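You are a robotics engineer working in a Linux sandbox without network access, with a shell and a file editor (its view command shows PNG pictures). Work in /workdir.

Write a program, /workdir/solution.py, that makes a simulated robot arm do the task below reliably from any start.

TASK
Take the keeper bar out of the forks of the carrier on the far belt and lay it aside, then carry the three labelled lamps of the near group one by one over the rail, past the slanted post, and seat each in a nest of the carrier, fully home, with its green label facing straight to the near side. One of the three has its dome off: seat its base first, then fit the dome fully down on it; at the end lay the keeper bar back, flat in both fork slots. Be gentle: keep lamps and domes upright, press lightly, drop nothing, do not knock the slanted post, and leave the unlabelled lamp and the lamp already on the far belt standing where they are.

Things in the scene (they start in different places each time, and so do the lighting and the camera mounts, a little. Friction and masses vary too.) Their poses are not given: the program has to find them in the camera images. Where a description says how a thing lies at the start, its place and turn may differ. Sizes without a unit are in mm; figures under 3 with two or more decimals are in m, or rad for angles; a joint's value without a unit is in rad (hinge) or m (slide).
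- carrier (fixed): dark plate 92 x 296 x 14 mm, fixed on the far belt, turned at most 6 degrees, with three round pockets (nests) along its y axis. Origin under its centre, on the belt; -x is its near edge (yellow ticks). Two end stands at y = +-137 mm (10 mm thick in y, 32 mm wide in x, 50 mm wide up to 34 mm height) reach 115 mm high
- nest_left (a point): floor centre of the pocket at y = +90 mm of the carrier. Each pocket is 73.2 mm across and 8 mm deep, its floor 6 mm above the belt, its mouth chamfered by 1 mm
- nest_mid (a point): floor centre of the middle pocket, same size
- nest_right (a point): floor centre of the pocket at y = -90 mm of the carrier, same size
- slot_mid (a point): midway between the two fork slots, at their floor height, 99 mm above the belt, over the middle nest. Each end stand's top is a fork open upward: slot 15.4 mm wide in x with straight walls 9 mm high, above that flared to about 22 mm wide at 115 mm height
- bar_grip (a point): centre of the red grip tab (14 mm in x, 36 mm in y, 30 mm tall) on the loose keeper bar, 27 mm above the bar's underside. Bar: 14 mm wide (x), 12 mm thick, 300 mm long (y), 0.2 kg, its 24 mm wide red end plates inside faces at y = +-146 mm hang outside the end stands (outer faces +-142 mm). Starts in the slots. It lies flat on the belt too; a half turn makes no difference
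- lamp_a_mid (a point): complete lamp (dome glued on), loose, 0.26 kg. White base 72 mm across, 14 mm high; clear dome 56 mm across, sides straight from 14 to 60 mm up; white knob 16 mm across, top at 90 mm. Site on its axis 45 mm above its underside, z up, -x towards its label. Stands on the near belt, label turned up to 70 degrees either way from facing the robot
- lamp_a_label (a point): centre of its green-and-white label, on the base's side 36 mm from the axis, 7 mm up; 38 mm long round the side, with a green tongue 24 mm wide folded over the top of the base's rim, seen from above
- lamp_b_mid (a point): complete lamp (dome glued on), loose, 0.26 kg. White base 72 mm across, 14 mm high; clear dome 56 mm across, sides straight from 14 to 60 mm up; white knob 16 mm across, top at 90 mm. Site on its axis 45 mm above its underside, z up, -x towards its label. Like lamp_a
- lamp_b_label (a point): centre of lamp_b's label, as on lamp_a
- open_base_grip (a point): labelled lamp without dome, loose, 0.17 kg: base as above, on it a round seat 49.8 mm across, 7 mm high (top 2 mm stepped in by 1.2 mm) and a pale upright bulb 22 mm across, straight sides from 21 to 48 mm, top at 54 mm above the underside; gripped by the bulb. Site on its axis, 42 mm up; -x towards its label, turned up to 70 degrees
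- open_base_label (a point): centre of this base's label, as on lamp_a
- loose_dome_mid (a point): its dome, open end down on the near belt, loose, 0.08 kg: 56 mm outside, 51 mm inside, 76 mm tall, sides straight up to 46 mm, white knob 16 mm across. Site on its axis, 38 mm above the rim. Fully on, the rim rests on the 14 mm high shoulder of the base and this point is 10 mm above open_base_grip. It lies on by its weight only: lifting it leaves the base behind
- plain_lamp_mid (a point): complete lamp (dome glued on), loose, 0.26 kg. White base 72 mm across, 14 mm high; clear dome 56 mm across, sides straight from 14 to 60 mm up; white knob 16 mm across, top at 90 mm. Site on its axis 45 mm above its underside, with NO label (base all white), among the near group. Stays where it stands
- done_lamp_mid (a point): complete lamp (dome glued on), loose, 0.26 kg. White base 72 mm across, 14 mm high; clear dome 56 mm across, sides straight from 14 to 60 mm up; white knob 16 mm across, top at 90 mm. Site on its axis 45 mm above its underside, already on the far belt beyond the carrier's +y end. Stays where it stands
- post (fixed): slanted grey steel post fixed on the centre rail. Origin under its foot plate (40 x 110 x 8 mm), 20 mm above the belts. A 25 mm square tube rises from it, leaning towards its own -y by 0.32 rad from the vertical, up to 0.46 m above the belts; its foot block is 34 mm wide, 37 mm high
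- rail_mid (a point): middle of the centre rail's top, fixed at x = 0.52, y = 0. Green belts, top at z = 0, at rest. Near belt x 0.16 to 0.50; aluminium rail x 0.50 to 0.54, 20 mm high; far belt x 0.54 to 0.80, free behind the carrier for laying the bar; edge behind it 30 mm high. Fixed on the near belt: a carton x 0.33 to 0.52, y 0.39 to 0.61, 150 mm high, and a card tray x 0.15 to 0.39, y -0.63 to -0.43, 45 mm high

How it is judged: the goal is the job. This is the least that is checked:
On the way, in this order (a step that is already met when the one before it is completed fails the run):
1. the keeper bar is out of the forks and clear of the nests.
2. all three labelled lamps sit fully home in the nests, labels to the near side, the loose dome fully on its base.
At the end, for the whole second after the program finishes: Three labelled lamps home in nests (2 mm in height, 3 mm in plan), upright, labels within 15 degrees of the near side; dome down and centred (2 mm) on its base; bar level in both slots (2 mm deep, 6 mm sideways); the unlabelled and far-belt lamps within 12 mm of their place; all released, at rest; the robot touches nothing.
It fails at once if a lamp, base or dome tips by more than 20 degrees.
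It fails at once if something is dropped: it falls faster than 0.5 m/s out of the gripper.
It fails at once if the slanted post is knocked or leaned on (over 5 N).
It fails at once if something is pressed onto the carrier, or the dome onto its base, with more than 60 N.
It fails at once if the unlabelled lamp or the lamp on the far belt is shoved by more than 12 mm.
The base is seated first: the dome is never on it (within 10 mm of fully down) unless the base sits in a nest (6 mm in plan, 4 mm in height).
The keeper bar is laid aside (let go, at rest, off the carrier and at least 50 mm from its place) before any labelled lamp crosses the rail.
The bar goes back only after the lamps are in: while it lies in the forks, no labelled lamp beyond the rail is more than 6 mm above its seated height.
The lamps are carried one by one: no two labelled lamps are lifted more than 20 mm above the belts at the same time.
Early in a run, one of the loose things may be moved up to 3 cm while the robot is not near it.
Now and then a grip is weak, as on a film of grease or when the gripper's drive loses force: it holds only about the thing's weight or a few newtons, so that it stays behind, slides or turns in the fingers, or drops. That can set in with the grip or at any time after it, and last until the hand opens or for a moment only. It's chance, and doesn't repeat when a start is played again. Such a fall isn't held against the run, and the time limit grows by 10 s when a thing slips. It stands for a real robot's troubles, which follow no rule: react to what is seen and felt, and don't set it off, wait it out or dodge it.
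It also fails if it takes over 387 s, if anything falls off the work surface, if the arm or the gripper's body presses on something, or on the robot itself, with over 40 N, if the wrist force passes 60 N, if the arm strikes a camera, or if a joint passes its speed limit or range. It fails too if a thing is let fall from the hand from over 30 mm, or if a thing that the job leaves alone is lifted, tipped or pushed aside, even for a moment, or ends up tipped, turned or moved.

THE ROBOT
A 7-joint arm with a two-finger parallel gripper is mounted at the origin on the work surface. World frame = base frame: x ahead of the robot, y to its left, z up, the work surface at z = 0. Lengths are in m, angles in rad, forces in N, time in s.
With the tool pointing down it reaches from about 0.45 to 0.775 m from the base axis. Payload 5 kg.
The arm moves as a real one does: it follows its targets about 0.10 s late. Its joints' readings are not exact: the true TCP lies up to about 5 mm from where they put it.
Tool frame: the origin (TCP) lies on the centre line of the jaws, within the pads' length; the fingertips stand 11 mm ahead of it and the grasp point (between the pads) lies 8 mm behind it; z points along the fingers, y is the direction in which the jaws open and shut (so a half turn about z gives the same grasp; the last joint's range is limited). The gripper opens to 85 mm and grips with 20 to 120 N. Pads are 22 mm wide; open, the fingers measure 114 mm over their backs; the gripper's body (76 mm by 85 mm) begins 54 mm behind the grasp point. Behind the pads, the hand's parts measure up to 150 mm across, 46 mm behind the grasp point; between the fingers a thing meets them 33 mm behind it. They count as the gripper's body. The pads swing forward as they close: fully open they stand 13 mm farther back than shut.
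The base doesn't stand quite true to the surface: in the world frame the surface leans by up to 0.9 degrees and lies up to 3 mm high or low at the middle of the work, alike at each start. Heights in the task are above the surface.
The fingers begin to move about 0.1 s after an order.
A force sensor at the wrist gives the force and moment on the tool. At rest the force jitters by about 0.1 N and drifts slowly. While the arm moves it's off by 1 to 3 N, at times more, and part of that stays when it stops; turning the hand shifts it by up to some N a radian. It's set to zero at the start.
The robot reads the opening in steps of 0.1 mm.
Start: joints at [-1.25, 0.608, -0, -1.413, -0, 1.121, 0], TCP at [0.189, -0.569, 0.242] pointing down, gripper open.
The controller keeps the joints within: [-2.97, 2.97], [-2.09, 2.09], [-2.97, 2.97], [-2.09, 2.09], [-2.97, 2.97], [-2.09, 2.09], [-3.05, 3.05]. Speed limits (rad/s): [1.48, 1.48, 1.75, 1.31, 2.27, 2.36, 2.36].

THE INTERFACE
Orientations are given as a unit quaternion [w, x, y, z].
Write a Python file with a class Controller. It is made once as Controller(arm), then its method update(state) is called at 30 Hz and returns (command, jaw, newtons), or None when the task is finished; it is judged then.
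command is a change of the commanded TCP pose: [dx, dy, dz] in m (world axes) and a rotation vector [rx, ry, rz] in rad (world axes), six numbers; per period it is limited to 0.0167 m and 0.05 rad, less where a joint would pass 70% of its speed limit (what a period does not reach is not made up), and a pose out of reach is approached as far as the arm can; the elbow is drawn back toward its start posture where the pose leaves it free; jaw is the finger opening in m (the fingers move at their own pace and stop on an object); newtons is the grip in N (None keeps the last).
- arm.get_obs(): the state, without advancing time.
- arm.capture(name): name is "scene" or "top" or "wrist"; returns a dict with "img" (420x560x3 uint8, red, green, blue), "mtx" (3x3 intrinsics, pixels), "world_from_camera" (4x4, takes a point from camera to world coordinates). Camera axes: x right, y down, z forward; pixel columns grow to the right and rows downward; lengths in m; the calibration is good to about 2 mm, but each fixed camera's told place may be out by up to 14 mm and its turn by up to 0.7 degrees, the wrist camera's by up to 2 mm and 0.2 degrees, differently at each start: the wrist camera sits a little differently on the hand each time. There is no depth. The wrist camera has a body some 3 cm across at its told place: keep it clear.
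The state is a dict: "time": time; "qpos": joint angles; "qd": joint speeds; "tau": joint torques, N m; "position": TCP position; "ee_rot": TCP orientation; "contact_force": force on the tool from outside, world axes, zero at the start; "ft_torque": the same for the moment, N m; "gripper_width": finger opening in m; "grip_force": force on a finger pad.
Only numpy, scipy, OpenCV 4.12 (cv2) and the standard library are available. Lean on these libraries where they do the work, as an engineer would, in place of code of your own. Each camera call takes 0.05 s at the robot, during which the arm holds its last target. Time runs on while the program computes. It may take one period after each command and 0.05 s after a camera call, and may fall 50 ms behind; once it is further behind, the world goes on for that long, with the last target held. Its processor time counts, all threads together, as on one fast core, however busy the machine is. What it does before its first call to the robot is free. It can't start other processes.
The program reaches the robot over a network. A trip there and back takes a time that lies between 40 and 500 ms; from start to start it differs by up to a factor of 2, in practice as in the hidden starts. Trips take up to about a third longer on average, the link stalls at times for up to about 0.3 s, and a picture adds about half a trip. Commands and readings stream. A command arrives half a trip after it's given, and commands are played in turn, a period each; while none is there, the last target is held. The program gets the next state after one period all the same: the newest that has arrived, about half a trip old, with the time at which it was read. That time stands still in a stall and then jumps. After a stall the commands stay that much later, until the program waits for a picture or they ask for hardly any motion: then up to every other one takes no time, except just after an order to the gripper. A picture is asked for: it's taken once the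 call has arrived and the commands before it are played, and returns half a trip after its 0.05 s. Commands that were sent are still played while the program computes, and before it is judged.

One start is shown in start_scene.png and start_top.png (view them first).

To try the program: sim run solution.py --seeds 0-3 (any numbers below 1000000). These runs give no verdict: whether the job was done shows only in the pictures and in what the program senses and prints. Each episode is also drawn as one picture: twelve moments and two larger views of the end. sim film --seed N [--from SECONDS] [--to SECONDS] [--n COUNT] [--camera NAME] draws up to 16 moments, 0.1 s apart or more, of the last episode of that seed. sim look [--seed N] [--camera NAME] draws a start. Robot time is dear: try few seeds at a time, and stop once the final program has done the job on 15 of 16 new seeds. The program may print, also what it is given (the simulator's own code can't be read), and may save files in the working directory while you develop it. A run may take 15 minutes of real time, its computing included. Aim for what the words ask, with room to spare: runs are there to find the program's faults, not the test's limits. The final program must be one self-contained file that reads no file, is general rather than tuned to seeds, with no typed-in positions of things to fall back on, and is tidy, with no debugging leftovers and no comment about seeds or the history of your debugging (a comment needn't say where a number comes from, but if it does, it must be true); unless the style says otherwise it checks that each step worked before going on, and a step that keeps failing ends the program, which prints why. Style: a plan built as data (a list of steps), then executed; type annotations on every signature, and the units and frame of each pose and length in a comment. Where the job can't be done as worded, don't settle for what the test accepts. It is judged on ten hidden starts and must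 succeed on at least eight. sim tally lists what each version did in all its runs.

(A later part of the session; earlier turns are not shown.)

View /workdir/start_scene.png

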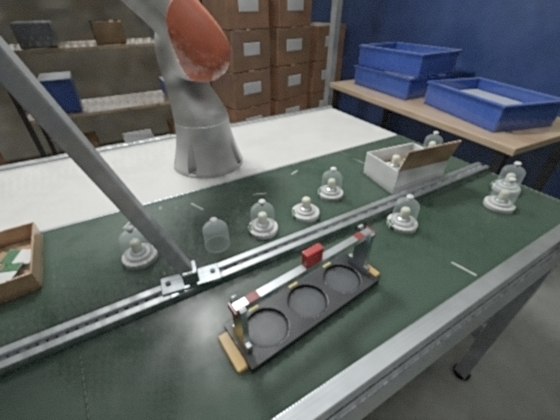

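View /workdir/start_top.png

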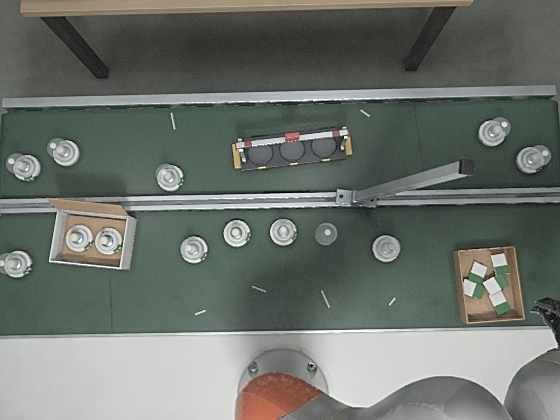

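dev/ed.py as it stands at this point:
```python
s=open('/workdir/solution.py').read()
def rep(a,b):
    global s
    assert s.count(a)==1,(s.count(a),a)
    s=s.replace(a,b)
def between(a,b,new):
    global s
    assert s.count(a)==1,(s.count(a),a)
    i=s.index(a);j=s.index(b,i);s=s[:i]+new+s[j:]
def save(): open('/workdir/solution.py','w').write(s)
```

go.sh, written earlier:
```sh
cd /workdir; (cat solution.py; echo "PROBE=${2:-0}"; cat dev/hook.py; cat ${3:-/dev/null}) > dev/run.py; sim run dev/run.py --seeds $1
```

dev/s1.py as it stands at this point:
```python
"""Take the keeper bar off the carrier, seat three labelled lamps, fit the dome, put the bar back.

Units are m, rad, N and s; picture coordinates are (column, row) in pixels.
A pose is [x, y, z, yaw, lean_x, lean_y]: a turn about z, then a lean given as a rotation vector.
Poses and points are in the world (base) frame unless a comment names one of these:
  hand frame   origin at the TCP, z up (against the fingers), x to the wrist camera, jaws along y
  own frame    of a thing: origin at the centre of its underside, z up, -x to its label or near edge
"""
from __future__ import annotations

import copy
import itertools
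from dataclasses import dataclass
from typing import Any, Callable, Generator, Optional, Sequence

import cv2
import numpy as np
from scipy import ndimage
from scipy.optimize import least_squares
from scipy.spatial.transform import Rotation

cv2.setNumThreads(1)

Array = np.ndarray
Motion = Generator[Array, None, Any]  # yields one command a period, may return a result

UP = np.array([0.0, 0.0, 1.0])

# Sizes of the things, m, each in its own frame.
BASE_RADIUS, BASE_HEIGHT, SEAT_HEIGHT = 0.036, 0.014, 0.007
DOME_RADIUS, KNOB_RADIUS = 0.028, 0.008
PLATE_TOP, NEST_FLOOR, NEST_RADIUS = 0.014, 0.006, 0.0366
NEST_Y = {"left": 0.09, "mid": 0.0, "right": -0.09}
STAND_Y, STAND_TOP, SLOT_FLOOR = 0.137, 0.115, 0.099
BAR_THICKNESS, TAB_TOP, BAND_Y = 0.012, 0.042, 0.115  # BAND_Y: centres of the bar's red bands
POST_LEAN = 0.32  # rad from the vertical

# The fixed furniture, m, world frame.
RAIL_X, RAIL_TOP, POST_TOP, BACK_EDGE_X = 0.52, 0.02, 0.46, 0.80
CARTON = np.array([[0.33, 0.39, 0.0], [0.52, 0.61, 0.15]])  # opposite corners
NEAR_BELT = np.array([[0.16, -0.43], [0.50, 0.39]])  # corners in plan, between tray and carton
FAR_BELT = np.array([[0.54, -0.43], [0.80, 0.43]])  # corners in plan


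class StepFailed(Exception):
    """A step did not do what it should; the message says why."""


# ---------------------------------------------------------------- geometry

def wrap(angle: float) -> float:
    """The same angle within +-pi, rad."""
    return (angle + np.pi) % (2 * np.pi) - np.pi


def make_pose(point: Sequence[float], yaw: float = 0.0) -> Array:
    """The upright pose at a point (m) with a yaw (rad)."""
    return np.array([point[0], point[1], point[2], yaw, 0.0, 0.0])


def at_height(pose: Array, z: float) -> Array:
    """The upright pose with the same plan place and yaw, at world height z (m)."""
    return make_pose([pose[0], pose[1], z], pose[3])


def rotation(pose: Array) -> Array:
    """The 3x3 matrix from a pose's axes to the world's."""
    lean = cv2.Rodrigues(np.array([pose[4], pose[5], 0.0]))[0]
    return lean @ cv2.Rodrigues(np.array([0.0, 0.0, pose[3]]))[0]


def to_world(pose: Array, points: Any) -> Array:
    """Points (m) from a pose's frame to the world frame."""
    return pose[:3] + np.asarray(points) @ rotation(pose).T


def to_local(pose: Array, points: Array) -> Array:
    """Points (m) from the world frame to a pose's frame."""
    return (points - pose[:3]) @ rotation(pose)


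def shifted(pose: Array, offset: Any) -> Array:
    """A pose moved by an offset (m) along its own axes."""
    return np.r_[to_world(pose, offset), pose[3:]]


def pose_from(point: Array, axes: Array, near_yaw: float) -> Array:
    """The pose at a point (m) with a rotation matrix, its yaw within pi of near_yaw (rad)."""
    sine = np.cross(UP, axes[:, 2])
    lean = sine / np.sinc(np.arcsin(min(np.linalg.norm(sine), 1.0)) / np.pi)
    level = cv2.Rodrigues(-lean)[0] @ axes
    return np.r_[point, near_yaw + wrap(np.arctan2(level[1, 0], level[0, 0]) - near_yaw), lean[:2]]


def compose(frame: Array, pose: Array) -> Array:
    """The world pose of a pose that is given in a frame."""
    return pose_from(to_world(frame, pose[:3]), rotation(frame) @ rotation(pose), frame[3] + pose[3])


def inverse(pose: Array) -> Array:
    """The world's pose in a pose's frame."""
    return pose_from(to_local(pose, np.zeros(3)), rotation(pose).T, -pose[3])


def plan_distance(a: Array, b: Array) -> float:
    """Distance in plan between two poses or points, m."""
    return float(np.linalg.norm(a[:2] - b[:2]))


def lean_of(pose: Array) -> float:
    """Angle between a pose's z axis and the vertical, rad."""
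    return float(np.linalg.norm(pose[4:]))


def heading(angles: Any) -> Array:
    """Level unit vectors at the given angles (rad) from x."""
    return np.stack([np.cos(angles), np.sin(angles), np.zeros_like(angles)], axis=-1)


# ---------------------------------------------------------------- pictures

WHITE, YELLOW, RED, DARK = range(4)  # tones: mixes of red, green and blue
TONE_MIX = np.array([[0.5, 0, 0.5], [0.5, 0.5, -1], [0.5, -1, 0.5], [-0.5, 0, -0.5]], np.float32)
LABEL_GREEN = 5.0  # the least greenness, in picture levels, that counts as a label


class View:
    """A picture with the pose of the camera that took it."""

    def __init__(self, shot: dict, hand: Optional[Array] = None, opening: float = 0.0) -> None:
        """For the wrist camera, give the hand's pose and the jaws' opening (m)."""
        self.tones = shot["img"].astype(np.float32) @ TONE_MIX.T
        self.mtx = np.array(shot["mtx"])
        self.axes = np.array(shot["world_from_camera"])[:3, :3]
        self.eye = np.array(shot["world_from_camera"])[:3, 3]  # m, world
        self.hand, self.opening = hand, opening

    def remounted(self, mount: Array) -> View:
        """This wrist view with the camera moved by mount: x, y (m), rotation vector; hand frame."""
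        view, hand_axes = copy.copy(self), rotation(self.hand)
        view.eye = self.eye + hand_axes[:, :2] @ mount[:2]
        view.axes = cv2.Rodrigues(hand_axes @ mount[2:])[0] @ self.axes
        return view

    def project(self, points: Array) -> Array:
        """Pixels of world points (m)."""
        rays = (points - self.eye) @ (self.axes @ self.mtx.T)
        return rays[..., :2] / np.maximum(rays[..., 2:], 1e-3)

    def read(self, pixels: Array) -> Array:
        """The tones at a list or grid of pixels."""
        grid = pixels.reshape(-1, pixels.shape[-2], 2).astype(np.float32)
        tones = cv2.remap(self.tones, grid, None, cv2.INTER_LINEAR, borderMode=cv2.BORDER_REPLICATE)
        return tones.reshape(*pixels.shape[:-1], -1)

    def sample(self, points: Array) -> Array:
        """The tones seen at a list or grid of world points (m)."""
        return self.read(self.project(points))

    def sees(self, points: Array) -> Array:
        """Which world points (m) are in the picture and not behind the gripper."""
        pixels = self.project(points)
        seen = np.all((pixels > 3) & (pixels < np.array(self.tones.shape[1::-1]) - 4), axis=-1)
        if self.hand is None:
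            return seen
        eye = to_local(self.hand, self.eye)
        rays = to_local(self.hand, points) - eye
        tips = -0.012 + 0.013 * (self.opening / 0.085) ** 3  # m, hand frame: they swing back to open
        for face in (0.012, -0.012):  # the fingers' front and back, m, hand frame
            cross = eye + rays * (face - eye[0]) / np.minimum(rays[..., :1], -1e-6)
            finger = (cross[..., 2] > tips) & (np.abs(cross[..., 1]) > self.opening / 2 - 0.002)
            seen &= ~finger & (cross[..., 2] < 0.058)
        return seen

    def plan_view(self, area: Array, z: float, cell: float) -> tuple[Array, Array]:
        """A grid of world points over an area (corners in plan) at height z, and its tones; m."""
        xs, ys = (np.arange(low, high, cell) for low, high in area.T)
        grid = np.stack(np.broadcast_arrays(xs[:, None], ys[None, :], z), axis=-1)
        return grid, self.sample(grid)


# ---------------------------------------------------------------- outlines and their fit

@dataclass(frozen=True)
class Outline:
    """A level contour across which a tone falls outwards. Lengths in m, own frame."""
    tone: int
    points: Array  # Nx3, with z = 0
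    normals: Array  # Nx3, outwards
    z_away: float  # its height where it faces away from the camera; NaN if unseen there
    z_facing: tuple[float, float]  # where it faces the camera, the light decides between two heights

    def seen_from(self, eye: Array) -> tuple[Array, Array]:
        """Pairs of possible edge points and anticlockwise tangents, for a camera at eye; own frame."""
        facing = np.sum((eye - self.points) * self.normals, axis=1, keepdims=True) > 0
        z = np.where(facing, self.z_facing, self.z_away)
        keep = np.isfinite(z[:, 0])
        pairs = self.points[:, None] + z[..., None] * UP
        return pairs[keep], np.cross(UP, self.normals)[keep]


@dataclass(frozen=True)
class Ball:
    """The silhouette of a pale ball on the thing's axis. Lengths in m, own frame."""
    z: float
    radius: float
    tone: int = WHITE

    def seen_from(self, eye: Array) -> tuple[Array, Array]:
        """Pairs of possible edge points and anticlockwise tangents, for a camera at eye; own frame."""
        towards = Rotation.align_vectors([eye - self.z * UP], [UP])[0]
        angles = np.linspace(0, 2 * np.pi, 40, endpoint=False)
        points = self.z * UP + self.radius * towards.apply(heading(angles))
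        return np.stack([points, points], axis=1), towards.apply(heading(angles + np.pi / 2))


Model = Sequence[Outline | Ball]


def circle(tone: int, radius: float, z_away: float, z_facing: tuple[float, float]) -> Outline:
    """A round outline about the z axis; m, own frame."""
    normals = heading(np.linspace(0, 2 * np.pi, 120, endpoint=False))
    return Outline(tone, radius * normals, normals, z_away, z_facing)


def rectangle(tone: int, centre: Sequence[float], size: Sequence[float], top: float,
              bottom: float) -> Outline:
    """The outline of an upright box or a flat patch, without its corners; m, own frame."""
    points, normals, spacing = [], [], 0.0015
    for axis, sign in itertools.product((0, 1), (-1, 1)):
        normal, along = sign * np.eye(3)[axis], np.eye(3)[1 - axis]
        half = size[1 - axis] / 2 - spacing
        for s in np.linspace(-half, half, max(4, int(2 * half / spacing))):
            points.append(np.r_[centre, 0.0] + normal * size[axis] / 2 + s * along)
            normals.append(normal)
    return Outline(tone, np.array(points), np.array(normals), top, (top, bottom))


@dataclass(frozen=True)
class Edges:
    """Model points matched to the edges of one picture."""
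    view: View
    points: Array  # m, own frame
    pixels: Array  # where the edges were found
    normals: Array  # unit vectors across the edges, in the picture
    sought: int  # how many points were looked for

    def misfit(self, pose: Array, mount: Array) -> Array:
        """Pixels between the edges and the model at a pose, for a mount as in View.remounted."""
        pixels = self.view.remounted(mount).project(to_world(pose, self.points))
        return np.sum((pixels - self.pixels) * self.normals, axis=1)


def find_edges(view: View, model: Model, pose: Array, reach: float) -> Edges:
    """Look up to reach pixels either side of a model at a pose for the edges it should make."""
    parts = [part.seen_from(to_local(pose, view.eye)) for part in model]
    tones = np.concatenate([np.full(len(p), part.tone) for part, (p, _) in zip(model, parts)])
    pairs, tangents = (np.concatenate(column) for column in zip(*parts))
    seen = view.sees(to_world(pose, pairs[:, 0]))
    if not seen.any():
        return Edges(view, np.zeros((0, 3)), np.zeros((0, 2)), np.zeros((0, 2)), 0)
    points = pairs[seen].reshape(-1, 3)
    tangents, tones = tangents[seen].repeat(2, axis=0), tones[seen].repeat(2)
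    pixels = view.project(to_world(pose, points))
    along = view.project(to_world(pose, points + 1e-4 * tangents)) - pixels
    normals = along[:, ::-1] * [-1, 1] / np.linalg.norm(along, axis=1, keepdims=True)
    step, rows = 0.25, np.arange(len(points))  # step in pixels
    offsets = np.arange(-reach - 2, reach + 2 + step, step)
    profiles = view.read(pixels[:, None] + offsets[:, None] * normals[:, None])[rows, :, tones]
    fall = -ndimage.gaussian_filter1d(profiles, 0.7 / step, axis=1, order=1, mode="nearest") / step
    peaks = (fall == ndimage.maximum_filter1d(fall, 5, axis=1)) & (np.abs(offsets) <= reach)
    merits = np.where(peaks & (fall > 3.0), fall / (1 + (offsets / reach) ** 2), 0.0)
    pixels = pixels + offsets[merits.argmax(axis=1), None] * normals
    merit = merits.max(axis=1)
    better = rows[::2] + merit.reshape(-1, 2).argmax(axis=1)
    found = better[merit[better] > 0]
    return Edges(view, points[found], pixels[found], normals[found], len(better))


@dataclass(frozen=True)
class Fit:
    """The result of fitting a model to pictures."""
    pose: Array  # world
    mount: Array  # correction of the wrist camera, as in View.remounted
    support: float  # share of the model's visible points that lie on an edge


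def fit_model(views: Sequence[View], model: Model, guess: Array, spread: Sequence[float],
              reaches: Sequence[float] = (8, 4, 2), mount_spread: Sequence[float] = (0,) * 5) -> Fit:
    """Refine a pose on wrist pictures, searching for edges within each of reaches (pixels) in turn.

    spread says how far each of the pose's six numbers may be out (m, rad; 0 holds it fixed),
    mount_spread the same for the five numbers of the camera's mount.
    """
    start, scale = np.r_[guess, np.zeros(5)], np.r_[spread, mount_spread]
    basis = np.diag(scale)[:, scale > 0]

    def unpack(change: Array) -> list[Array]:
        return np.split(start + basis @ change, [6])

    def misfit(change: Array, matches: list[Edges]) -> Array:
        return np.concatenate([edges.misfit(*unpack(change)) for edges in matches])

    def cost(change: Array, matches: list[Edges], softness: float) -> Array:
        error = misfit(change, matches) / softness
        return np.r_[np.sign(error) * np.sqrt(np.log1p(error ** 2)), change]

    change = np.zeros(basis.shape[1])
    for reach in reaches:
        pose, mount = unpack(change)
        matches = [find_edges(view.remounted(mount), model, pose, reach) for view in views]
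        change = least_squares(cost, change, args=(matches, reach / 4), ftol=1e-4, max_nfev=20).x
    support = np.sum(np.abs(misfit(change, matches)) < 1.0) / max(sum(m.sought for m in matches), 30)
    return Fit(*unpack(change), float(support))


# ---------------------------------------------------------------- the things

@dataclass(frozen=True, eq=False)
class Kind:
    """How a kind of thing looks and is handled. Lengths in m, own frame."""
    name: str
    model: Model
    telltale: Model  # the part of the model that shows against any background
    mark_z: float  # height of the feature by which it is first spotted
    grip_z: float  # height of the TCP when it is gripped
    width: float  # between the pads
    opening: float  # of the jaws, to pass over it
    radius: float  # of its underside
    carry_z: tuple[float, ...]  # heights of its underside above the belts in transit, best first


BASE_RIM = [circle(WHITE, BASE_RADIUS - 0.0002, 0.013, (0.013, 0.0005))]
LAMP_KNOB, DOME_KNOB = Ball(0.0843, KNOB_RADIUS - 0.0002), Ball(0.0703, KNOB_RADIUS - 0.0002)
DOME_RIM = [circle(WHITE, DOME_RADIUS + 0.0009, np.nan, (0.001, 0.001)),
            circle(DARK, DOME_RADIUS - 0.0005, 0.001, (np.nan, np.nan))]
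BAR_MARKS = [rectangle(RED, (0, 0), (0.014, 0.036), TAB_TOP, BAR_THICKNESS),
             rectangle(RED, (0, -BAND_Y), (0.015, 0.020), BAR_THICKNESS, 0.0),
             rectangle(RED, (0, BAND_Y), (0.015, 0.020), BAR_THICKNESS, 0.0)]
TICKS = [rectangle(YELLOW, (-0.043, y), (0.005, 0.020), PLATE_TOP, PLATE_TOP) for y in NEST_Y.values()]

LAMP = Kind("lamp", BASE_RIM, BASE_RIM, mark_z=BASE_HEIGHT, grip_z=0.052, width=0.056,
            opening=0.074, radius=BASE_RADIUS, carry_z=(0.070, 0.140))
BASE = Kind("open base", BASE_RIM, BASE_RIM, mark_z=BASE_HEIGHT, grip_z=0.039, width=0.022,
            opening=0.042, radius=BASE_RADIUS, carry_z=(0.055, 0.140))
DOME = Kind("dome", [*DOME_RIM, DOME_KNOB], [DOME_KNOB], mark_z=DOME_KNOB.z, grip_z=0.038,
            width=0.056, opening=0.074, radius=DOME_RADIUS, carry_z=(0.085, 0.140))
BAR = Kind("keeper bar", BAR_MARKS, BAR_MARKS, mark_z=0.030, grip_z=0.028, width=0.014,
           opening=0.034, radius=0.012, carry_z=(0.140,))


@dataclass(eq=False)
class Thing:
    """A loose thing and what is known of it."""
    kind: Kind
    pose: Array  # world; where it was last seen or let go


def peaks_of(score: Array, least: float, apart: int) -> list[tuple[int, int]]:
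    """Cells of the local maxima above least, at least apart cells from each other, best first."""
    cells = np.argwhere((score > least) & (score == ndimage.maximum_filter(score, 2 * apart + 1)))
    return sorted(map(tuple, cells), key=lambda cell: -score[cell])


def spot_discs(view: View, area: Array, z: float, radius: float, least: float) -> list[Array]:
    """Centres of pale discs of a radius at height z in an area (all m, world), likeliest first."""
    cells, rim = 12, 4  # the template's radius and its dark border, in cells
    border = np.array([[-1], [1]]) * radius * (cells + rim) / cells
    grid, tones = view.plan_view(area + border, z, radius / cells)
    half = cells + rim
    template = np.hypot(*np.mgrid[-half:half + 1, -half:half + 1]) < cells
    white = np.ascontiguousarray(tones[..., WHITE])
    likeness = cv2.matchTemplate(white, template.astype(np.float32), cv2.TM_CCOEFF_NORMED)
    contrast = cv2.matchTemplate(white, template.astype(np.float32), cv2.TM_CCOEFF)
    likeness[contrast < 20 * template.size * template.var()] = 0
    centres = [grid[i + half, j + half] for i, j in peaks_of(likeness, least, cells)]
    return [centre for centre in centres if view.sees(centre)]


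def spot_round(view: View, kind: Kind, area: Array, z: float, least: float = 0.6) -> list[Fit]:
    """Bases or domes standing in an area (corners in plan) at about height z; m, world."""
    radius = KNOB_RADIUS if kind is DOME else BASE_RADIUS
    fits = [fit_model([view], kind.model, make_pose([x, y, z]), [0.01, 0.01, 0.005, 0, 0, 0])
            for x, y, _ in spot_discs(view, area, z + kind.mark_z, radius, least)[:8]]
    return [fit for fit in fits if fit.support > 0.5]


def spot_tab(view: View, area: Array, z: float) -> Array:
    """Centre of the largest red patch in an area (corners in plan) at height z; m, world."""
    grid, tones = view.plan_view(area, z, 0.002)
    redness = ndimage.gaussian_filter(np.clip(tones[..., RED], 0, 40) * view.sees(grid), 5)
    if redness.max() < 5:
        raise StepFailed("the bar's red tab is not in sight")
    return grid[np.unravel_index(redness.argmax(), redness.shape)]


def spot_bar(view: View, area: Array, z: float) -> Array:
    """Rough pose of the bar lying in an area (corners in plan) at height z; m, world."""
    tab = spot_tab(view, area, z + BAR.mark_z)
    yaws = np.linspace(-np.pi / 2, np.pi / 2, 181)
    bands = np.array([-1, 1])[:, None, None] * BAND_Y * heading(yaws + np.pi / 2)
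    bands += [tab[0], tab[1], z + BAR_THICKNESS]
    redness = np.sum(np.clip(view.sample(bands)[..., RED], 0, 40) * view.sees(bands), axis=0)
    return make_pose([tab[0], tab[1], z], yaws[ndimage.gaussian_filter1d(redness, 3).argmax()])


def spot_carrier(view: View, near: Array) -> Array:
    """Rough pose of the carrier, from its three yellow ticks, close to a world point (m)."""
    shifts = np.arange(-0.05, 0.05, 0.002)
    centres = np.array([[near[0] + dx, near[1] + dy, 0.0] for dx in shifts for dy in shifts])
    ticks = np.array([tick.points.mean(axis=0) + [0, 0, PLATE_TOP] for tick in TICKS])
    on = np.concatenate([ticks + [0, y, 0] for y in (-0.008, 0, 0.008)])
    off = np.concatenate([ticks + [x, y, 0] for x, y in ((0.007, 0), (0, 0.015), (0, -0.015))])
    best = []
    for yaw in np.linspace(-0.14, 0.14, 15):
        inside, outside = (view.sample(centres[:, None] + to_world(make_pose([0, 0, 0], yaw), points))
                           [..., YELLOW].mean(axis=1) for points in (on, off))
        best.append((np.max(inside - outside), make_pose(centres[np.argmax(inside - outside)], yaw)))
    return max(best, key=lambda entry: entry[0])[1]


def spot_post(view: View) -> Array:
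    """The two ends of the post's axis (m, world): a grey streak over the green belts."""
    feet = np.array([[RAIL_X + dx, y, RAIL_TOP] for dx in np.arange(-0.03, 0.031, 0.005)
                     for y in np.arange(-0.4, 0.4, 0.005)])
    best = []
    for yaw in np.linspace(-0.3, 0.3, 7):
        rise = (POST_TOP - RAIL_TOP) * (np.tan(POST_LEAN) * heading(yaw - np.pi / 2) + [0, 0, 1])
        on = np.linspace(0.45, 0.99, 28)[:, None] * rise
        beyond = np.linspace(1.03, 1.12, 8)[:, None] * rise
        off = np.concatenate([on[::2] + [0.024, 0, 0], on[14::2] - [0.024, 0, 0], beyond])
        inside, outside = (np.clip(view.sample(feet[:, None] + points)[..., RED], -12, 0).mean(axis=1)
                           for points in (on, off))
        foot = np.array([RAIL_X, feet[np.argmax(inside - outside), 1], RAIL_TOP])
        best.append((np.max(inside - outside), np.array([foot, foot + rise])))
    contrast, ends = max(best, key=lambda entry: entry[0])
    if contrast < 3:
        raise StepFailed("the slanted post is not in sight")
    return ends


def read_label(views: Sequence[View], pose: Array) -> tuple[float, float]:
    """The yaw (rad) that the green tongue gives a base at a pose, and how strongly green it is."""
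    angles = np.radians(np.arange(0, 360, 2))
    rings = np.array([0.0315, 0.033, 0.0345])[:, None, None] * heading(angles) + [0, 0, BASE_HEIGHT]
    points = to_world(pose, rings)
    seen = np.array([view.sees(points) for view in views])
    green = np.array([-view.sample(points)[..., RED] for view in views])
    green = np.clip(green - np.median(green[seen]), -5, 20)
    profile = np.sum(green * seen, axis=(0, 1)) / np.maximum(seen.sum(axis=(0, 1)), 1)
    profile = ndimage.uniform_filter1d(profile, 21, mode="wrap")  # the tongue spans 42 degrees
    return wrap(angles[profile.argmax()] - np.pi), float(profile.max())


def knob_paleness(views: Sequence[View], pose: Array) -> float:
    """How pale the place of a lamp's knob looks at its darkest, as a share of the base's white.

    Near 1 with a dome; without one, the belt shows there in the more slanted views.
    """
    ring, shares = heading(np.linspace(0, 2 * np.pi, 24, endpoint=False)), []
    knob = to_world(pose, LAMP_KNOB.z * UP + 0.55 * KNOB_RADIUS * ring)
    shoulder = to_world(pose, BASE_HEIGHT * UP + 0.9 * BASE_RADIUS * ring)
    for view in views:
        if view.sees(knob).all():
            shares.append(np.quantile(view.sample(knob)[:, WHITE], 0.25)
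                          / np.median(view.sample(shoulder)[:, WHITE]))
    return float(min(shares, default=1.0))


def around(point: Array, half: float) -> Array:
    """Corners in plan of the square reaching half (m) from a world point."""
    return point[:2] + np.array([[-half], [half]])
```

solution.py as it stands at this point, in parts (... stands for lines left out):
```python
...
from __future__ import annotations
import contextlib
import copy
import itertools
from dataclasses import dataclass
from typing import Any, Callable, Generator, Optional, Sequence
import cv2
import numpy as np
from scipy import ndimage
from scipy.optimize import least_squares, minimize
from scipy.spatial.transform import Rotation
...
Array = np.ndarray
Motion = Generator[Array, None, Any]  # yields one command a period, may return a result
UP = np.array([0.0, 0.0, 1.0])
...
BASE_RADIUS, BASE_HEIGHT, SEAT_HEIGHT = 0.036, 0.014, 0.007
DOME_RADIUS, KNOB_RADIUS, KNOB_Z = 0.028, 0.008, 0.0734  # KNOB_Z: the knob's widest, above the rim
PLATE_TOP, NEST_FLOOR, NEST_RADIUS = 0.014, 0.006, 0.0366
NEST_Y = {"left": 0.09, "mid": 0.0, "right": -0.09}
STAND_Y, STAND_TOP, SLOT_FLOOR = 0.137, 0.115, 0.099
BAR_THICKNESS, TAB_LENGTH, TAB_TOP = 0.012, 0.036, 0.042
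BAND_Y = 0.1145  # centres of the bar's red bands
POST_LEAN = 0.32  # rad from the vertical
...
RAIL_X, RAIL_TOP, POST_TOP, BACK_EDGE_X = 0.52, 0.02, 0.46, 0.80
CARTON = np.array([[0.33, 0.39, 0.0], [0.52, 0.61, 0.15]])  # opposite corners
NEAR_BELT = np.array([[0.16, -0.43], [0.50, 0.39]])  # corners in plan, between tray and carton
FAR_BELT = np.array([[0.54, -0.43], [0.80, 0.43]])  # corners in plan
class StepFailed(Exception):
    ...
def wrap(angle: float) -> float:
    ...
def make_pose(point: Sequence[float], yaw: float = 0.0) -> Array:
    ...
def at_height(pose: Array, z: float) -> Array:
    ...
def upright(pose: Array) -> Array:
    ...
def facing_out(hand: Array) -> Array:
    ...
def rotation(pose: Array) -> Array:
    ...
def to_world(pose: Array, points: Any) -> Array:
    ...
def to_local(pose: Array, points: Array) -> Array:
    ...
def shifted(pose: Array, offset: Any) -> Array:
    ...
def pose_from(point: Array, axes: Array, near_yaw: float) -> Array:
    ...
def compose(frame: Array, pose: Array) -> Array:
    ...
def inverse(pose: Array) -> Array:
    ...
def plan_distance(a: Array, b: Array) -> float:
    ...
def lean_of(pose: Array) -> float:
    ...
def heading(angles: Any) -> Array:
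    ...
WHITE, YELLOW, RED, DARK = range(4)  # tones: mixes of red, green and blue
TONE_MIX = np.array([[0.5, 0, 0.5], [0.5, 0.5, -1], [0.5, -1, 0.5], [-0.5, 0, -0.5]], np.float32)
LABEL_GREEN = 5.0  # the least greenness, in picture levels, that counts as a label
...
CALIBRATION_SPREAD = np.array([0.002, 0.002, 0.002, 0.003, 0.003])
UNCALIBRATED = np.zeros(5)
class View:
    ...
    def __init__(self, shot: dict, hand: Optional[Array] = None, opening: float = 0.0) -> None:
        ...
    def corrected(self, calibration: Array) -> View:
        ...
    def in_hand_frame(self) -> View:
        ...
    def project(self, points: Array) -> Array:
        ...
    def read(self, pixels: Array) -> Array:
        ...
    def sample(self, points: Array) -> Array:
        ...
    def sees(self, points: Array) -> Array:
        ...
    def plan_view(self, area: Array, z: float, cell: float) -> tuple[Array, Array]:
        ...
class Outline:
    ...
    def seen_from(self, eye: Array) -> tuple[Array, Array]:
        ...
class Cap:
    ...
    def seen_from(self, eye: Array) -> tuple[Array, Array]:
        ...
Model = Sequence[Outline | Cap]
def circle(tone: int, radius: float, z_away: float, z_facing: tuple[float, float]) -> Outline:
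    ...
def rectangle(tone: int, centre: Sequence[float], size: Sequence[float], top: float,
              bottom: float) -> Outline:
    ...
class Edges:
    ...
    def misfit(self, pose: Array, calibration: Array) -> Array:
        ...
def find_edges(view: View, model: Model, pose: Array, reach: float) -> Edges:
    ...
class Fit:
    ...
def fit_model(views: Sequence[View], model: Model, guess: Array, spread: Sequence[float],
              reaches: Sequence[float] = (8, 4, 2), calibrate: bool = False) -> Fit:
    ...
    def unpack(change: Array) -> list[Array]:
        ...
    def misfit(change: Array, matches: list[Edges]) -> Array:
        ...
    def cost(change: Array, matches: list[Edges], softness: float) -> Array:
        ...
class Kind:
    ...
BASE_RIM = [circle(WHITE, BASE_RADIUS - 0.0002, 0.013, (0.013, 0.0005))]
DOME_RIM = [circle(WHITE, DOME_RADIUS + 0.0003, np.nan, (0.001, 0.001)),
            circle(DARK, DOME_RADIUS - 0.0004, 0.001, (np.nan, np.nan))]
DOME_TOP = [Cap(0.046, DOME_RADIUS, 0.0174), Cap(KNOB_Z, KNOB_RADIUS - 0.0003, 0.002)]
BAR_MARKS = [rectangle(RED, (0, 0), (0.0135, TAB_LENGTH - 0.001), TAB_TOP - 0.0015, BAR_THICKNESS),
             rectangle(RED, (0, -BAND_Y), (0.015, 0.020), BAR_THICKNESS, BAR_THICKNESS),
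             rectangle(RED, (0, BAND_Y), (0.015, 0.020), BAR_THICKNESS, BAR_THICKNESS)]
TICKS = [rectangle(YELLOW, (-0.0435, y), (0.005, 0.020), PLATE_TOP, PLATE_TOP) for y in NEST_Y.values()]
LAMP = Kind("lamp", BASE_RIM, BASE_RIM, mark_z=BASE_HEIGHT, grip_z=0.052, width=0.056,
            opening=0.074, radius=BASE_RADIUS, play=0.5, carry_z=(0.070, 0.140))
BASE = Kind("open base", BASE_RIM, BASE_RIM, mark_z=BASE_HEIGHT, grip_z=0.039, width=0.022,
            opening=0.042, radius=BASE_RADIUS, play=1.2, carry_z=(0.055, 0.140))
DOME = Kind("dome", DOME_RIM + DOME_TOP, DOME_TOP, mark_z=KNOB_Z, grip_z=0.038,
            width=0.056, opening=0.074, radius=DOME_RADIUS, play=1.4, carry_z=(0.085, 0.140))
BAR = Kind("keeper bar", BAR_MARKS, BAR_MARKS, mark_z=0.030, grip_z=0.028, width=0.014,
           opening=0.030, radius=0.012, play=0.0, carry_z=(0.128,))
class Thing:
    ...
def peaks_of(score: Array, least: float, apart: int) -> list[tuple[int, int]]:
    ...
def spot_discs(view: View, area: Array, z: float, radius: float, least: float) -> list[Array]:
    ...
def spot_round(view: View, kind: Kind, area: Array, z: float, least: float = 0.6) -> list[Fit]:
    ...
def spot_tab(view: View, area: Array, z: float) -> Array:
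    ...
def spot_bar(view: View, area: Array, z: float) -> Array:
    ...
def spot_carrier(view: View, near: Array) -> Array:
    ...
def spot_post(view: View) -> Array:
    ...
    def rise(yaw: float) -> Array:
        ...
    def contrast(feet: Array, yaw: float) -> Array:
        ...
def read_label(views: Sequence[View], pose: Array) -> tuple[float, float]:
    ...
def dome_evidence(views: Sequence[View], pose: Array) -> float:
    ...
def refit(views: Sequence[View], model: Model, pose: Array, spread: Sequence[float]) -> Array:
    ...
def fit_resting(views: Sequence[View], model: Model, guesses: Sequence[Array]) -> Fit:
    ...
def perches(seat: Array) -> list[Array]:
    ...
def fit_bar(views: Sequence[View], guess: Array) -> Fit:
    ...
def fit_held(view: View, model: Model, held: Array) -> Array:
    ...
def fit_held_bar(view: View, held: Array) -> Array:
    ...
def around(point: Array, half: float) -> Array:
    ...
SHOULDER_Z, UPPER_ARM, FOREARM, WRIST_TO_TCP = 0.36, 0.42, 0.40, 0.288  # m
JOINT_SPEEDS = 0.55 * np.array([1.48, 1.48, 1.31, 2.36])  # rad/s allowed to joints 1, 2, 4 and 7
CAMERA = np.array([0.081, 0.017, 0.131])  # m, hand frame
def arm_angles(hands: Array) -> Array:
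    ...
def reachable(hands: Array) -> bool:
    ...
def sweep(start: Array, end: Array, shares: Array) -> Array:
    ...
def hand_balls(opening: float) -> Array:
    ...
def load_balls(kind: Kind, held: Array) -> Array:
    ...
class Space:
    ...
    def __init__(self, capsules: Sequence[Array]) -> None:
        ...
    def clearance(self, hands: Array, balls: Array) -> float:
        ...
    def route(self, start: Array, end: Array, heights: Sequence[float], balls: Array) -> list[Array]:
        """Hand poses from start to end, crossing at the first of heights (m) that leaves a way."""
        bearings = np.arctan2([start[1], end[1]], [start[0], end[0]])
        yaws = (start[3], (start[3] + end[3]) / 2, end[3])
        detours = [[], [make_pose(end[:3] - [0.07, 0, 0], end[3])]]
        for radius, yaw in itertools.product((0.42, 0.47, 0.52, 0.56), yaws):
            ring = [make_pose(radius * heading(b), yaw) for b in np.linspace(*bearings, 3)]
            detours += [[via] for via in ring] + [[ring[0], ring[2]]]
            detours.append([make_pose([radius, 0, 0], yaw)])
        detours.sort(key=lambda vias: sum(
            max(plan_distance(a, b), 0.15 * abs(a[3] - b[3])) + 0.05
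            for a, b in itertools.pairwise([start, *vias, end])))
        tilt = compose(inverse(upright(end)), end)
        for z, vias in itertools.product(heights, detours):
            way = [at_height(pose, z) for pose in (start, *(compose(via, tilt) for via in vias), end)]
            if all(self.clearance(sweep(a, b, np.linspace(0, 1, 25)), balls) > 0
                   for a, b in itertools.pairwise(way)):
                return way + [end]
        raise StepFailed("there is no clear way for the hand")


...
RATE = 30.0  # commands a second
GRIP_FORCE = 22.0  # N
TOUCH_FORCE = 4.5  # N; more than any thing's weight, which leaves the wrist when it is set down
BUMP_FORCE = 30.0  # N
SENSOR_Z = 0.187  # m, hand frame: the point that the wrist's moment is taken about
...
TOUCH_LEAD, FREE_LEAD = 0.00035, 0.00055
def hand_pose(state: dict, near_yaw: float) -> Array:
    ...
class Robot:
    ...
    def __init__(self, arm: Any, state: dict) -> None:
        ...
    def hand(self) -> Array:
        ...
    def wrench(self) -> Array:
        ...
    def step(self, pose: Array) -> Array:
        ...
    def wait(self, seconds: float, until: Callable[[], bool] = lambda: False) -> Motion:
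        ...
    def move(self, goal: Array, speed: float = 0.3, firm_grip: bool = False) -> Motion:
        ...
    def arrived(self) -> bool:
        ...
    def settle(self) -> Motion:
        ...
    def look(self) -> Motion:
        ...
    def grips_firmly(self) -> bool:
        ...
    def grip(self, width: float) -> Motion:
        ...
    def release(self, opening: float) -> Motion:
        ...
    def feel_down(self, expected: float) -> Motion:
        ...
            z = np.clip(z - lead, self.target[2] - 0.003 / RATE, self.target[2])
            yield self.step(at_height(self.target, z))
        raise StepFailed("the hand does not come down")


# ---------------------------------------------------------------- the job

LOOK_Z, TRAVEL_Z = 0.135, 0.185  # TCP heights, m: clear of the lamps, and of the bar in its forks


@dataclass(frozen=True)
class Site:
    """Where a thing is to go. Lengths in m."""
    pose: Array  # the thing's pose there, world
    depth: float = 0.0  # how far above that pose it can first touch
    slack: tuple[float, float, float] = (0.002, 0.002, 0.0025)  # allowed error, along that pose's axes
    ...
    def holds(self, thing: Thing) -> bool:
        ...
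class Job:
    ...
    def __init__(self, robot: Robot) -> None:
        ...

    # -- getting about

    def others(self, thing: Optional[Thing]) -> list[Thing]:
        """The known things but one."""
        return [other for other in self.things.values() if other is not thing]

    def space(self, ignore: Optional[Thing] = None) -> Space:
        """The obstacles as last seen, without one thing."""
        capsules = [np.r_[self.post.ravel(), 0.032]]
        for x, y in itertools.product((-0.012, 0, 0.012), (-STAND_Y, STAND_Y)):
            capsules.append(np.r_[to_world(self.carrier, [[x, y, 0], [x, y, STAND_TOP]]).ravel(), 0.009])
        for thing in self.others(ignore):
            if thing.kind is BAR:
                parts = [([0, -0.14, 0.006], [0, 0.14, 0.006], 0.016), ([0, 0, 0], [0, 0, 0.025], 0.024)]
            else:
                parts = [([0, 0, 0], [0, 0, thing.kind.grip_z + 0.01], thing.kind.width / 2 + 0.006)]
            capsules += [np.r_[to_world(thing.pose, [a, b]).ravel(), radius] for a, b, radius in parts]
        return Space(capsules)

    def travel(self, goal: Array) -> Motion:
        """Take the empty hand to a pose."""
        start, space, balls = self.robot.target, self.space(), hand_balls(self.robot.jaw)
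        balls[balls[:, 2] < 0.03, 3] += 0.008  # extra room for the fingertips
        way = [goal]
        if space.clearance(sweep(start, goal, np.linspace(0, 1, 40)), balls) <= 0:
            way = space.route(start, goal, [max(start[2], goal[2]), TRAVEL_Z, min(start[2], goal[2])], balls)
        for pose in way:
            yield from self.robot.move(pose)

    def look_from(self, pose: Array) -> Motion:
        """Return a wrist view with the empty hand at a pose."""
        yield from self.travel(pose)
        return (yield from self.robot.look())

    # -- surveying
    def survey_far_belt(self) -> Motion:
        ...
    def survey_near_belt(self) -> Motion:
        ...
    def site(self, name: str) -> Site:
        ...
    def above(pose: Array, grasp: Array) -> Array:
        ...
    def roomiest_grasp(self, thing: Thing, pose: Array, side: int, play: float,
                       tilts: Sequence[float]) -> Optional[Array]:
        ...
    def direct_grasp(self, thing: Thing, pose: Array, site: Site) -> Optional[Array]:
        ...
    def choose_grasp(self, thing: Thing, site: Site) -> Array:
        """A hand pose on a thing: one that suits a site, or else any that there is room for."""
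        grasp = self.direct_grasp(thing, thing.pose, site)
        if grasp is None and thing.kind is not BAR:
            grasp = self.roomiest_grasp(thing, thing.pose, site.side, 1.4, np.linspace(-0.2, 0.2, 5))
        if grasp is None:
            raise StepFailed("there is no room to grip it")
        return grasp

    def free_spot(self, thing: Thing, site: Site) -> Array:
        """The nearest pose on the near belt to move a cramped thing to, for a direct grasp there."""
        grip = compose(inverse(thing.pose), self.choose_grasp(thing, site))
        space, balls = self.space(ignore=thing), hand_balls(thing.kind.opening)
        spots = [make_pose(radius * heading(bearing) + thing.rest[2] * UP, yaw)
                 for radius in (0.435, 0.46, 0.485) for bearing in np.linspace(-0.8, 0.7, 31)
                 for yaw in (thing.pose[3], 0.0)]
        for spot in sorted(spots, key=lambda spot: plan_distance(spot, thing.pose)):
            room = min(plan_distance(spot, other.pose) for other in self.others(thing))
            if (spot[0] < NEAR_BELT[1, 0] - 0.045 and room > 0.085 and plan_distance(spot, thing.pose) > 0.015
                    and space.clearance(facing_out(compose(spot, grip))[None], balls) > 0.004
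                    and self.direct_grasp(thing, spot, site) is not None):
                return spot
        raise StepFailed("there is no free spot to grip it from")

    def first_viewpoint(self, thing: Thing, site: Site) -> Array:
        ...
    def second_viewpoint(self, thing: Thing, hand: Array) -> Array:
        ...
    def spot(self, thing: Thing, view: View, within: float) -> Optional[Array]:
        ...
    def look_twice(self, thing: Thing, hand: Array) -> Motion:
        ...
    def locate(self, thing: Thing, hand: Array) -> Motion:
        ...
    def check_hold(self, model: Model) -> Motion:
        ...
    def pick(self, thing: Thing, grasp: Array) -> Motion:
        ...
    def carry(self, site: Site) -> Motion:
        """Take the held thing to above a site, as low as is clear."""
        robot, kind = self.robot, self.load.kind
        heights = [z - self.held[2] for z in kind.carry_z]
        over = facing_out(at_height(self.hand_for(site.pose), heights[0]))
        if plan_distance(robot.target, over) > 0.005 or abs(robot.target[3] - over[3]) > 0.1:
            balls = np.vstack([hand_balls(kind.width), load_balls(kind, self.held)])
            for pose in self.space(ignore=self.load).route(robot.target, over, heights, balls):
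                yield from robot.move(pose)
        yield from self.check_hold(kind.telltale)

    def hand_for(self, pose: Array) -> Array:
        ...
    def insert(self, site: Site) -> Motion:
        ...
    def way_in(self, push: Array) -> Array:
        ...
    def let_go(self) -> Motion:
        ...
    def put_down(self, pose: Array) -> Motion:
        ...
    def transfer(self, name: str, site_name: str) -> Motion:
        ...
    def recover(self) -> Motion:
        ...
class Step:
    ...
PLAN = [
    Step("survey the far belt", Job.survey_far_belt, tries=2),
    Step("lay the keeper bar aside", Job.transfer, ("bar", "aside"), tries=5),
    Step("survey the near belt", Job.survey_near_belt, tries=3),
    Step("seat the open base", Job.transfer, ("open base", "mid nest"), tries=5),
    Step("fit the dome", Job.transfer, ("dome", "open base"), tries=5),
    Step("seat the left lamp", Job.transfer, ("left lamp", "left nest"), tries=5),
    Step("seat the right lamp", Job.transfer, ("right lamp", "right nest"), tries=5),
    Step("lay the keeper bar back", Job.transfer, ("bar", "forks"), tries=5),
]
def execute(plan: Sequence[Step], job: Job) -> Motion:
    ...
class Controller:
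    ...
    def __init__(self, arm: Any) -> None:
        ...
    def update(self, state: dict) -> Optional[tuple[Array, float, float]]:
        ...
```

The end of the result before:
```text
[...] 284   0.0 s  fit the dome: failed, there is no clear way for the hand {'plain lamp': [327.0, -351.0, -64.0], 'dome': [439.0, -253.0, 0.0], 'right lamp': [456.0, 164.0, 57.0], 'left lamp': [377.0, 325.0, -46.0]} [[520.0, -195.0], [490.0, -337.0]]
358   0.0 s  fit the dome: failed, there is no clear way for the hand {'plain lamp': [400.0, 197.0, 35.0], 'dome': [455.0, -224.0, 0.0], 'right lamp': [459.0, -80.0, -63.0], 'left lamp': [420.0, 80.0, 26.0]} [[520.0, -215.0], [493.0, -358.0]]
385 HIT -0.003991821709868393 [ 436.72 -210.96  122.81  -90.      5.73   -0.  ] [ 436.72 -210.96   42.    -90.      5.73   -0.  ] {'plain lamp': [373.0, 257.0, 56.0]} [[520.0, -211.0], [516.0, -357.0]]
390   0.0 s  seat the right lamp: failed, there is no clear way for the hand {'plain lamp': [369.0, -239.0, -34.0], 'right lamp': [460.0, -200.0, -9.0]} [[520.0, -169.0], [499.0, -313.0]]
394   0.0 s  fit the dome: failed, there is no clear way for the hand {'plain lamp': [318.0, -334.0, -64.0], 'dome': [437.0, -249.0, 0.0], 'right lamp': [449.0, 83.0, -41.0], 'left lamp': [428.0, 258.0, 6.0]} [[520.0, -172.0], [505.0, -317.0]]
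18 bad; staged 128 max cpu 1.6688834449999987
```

```bash
cd /workdir/dev; python3 - <<'E'
from ed import *
rep('''        """Hand poses from start to end, crossing at the first of heights (m) that leaves a way."""''','''        """Hand poses from start to end, at the first of heights (m) that leaves a way; [] if none does."""''')
rep('''        raise StepFailed("there is no clear way for the hand")
''','''        return []
''')
rep('''    def space(self, ignore: Optional[Thing] = None) -> Space:
        """The obstacles as last seen, without one thing."""
        capsules = [np.r_[self.post.ravel(), 0.032]]''','''    def space(self, ignore: Optional[Thing] = None, post_radius: float = POST_RADII[0]) -> Space:
        """The obstacles as last seen, without one thing; post_radius in m."""
        capsules = [np.r_[self.post.ravel(), post_radius]]''')
rep("bar in its forks\n","bar in its forks\nPOST_RADII = (0.033, 0.025)  # m kept free about the post's axis: as a rule, and if that leaves no way\n")
between("    def travel(self","    def look_from(",'''    def detour(self, goal: Array, heights: Sequence[float], balls: Array) -> Motion:
        """Take the hand, covered by balls, round the obstacles to a pose, at one of heights (m)."""
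        for post_radius in POST_RADII:
            way = self.space(self.load, post_radius).route(self.robot.target, goal, heights, balls)
            if way:
                for pose in way:
                    yield from self.robot.move(pose)
                return
        raise StepFailed("there is no clear way for the hand")

    def travel(self, goal: Array) -> Motion:
        """Take the empty hand to a pose."""
        start, balls = self.robot.target, hand_balls(self.robot.jaw)
        balls[balls[:, 2] < 0.03, 3] += 0.008  # extra room for the fingertips
        if self.space().clearance(sweep(start, goal, np.linspace(0, 1, 40)), balls) > 0:
            yield from self.robot.move(goal)
        else:
            yield from self.detour(goal, [max(start[2], goal[2]), TRAVEL_Z, min(start[2], goal[2])], balls)

''')
rep('''            for pose in self.space(ignore=self.load).route(robot.target, over, heights, balls):
                yield from robot.move(pose)
''','''            yield from self.detour(over, heights, balls)
''')
between("                 for yaw in (thing.pose[3], 0.0)]","        raise StepFailed(\"there is no free spot",'''                 for yaw in (thing.pose[3], 0.0, 0.8, -0.8)]
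        for spot in sorted(spots, key=lambda spot: plan_distance(spot, thing.pose)):
            room = min(plan_distance(spot, other.pose) for other in self.others(thing))
            if spot[0] > NEAR_BELT[1, 0] - 0.045 or room < 0.085 or plan_distance(spot, thing.pose) < 0.015:
                continue
            hand = facing_out(compose(spot, grip))
            if (space.clearance(sweep(hand, at_height(hand, LOOK_Z), np.linspace(0, 1, 5)), balls) > 0.004
                    and self.direct_grasp(thing, spot, site) is not None):
                return spot
''')
rep("np.linspace(-0.2, 0.2, 5)","np.linspace(-0.3, 0.3, 7)")
save()
E
cd ..; OMP_NUM_THREADS=1 OPENBLAS_NUM_THREADS=1 python3 dev/mc.py 400
cat >> dev/hook.py <<'E'
_fr,_fb=fit_resting,fit_bar
def fit_resting(*a):
    f=_fr(*a)
    if f.support<.7: _p('LOW SUPPORT',round(f.support,2))
    return f
def fit_bar(*a):
    f=_fb(*a)
    if f.support<.75: _p('LOW SUPPORT bar',round(f.support,2))
    return f
E
cat > dev/sum.sh <<'E'
grep "^seed.*ran\|peaks\|failed\|Stop\|back: done\|log r\|LOW\|Trace\|Error\|None" dev/out.txt | sed 's/peaks.*: {/{/'
echo touches; grep touch dev/out.txt | awk '{printf "%s ",$4}'; echo
E
bash dev/go.sh 11-18 > dev/out.txt; bash dev/sum.sh
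```

```text
75   0.0 s  seat the left lamp: failed, there is no clear way for the hand {'plain lamp': [334.0, 333.0, 39.0], 'right lamp': [376.0, -273.0, 56.0], 'left lamp': [454.0, -210.0, 31.0]} [[520.0, -175.0], [492.0, -318.0]]
101   0.0 s  fit the dome: failed, there is no room to grip it {'plain lamp': [332.0, -335.0, 24.0], 'dome': [453.0, -239.0, 0.0], 'right lamp': [428.0, -140.0, 7.0], 'left lamp': [423.0, 206.0, -58.0]} [[520.0, -213.0], [501.0, -358.0]]
112   0.0 s  seat the right lamp: failed, there is no clear way for the hand {'plain lamp': [460.0, -148.0, 61.0], 'right lamp': [425.0, -281.0, -58.0]} [[520.0, -167.0], [494.0, -311.0]]
135 HIT -4.943786714756149e-05 [ 408.63 -149.16   38.    135.84    7.98    8.22] [ 408.63 -149.16  135.    135.84    7.98    8.22] {'plain lamp': [419.0, 81.0, 41.0]} [[520.0, -182.0], [497.0, -326.0]]
172 HIT -0.009066528770933141 [ 408.63 -149.16  122.24  135.84    7.98    8.22] [ 408.63 -149.16   42.    135.84    7.98    8.22] {'plain lamp': [445.0, 152.0, -8.0]} [[520.0, -167.0], [501.0, -311.0]]
181   0.0 s  fit the dome: failed, there is no clear way for the hand {'plain lamp': [448.0, -137.0, 55.0], 'dome': [433.0, -238.0, 0.0], 'right lamp': [366.0, -304.0, -21.0], 'left lamp': [307.0, 335.0, -40.0]} [[520.0, -204.0], [492.0, -347.0]]
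191   0.0 s  fit the dome: failed, there is no clear way for the hand {'plain lamp': [442.0, 190.0, -31.0], 'dome': [439.0, -209.0, 0.0], 'right lamp': [330.0, -366.0, -35.0], 'left lamp': [355.0, 300.0, 71.0]} [[520.0, -187.0], [497.0, -331.0]]
198 HIT -0.0024033107113250324 [ 446.71 -188.87  177.24  -90.     11.46   -0.  ] [ 446.71 -188.87  122.24  -90.     11.46   -0.  ] {'plain lamp': [384.0, -292.0, -30.0]} [[520.0, -190.0], [521.0, -336.0]]
235   0.0 s  fit the dome: failed, there is no clear way for the hand {'plain lamp': [313.0, -297.0, 47.0], 'dome': [439.0, -268.0, 0.0], 'right lamp': [433.0, 150.0, -25.0], 'left lamp': [364.0, 310.0, 51.0]} [[520.0, -208.0], [500.0, -353.0]]
264   0.0 s  fit the dome: failed, there is no clear way for the hand {'plain lamp': [395.0, -349.0, -69.0], 'dome': [432.0, -243.0, 0.0], 'right lamp': [427.0, 79.0, -6.0], 'left lamp': [332.0, 347.0, -56.0]} [[520.0, -193.0], [507.0, -338.0]]
284   0.0 s  fit the dome: failed, there is no clear way for the hand {'plain lamp': [327.0, -351.0, -64.0], 'dome': [439.0, -253.0, 0.0], 'right lamp': [456.0, 164.0, 57.0], 'left lamp': [377.0, 325.0, -46.0]} [[520.0, -195.0], [490.0, -337.0]]
307   0.0 s  fit the dome: failed, there is no clear way for the hand {'plain lamp': [340.0, 291.0, 16.0], 'dome': [453.0, -206.0, 0.0], 'right lamp': [433.0, -51.0, 55.0], 'left lamp': [458.0, 112.0, -6.0]} [[520.0, -168.0], [513.0, -313.0]]
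356   0.0 s  fit the dome: failed, there is no clear way for the hand {'plain lamp': [448.0, -79.0, 44.0], 'dome': [457.0, -223.0, 0.0], 'right lamp': [444.0, 138.0, 2.0], 'left lamp': [334.0, 339.0, -28.0]} [[520.0, -179.0], [514.0, -325.0]]
360   0.0 s  fit the dome: failed, there is no clear way for the hand {'plain lamp': [388.0, 310.0, 23.0], 'dome': [441.0, -249.0, 0.0], 'right lamp': [447.0, -112.0, 21.0], 'left lamp': [426.0, 73.0, 5.0]} [[520.0, -190.0], [513.0, -336.0]]
368   0.0 s  seat the right lamp: failed, there is no clear way for the hand {'plain lamp': [387.0, 208.0, -41.0], 'right lamp': [460.0, -248.0, -306.0]} [[520.0, -167.0], [524.0, -313.0]]
385 HIT -0.012398794857792744 [ 436.72 -210.96  122.24  -90.     11.46   -0.  ] [ 436.72 -210.96   42.    -90.     11.46   -0.  ] {'plain lamp': [373.0, 257.0, 56.0]} [[520.0, -211.0], [516.0, -357.0]]
390   0.0 s  seat the right lamp: failed, there is no clear way for the hand {'plain lamp': [369.0, -239.0, -34.0], 'right lamp': [460.0, -200.0, -9.0]} [[520.0, -169.0], [499.0, -313.0]]
394   0.0 s  fit the dome: failed, there is no clear way for the hand {'plain lamp': [318.0, -334.0, -64.0], 'dome': [437.0, -249.0, 0.0], 'right lamp': [449.0, 83.0, -41.0], 'left lamp': [428.0, 258.0, 6.0]} [[520.0, -172.0], [505.0, -317.0]]
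18 bad; staged 135 max cpu 2.6043823049999872
  {'wrist_N': 14.64, 'joint_speed': 0.51}
    168.9 s  seat the left lamp: failed, it does not go fully home
    220.2 s  seat the left lamp: failed, it does not go fully home
    272.2 s  seat the left lamp: failed, it does not go fully home
           [335.8 #86] loc lamp [609.24 101.35   2.89  -5.1    0.     0.  ]Traceback (most recent call last):
        if r is None: s.dump()
    OSError: [Errno 27] File too large
    336.6 s  seat the left lamp: failed, it does not lie as it should
    384.7 s  seat the left lamp: failed, it does not lie as it should
    Stopping: could not seat the left lamp in 5 tries, for the reasons above.
seed 12: ran (79.93 s, 4.79 s of it while the program computed)
  {'wrist_N': 6.71, 'joint_speed': 0.51}
     51.8 s  survey the near belt: failed, saw 3 of 4 bases, and the dome 4 times
     63.9 s  survey the near belt: failed, saw 3 of 4 bases, and the dome 4 times
     76.6 s  survey the near belt: failed, saw 3 of 4 bases, and the dome 4 times
    Stopping: could not survey the near belt in 3 tries, for the reasons above.
    log r18
seed 13: ran (206.54 s, 2.96 s of it while the program computed)
  {'wrist_N': 11.98, 'joint_speed': 0.52}
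    173.2 s  lay the keeper bar back: failed, the grip is weak
           [179.3 #49] touch -1.8 None
    204.8 s  lay the keeper bar back: done
    log r21
seed 14: ran (84.77 s, 4.52 s of it while the program computed)
  {'wrist_N': 6.68, 'joint_speed': 0.51}
     55.3 s  survey the near belt: failed, saw 4 of 4 bases, and the dome 0 times
     68.5 s  survey the near belt: failed, saw 4 of 4 bases, and the dome 0 times
     81.7 s  survey the near belt: failed, saw 4 of 4 bases, and the dome 0 times
    Stopping: could not survey the near belt in 3 tries, for the reasons above.
    log r19
  {'wrist_N': 14.72, 'joint_speed': 0.35}
seed 16: ran (230.5 s, 3.54 s of it while the program computed)
  {'wrist_N': 14.04, 'joint_speed': 0.52}
           [85.1 #26] LOW SUPPORT 0.6
    154.9 s  seat the right lamp: failed, it is slipping in the fingers
    228.8 s  lay the keeper bar back: done
    log r22
seed 17: ran (114.04 s, 3.75 s of it while the program computed)
  {'wrist_N': 7.8, 'joint_speed': 0.51}
     93.3 s  fit the dome: failed, it is not in sight, or has fallen over
     97.9 s  fit the dome: failed, it is not in sight, or has fallen over
    102.4 s  fit the dome: failed, it is not in sight, or has fallen over
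    106.9 s  fit the dome: failed, it is not in sight, or has fallen over
    111.4 s  fit the dome: failed, it is not in sight, or has fallen over
    Stopping: could not fit the dome in 5 tries, for the reasons above.
    log r20
seed 18: ran (244.61 s, 3.21 s of it while the program computed)
  {'wrist_N': 12.41, 'joint_speed': 0.52}
           [115.4 #29] touch -5.32 None
    165.9 s  seat the right lamp: failed, it is slipping in the fingers
    242.9 s  lay the keeper bar back: done
    log r24
touches
-2.46 0.11 -0.17 6.94 6.8 6.61 6.26 6.13 6.04 5.79 0.02 6.94 6.52 6.26 6.17 5.9 5.01 4.97 0.1 7.1 6.92 6.64 6.45 6.22 5.97 5.24 0.07 6.95 6.54 6.13 6.06 5.19 5.21 -1.4 8.45 8.06 7.82 7.45 6.74 6.69 0.12 -2.45 -0.05 0.25 -0.06 -1.26 -0.78 -1.8 1.65 -1.43 -1.9 -0.02 -0.54 -0.64 -0.77 7.46 6.98 6.58 6.21 5.22 5.01 -1.7 1.17 -0.39 0.54 -2.47 0.36 -5.32 -1.06 -0.66 9.03 8.24 7.96 7.96 7.25 7.08 0.79 1.43
```

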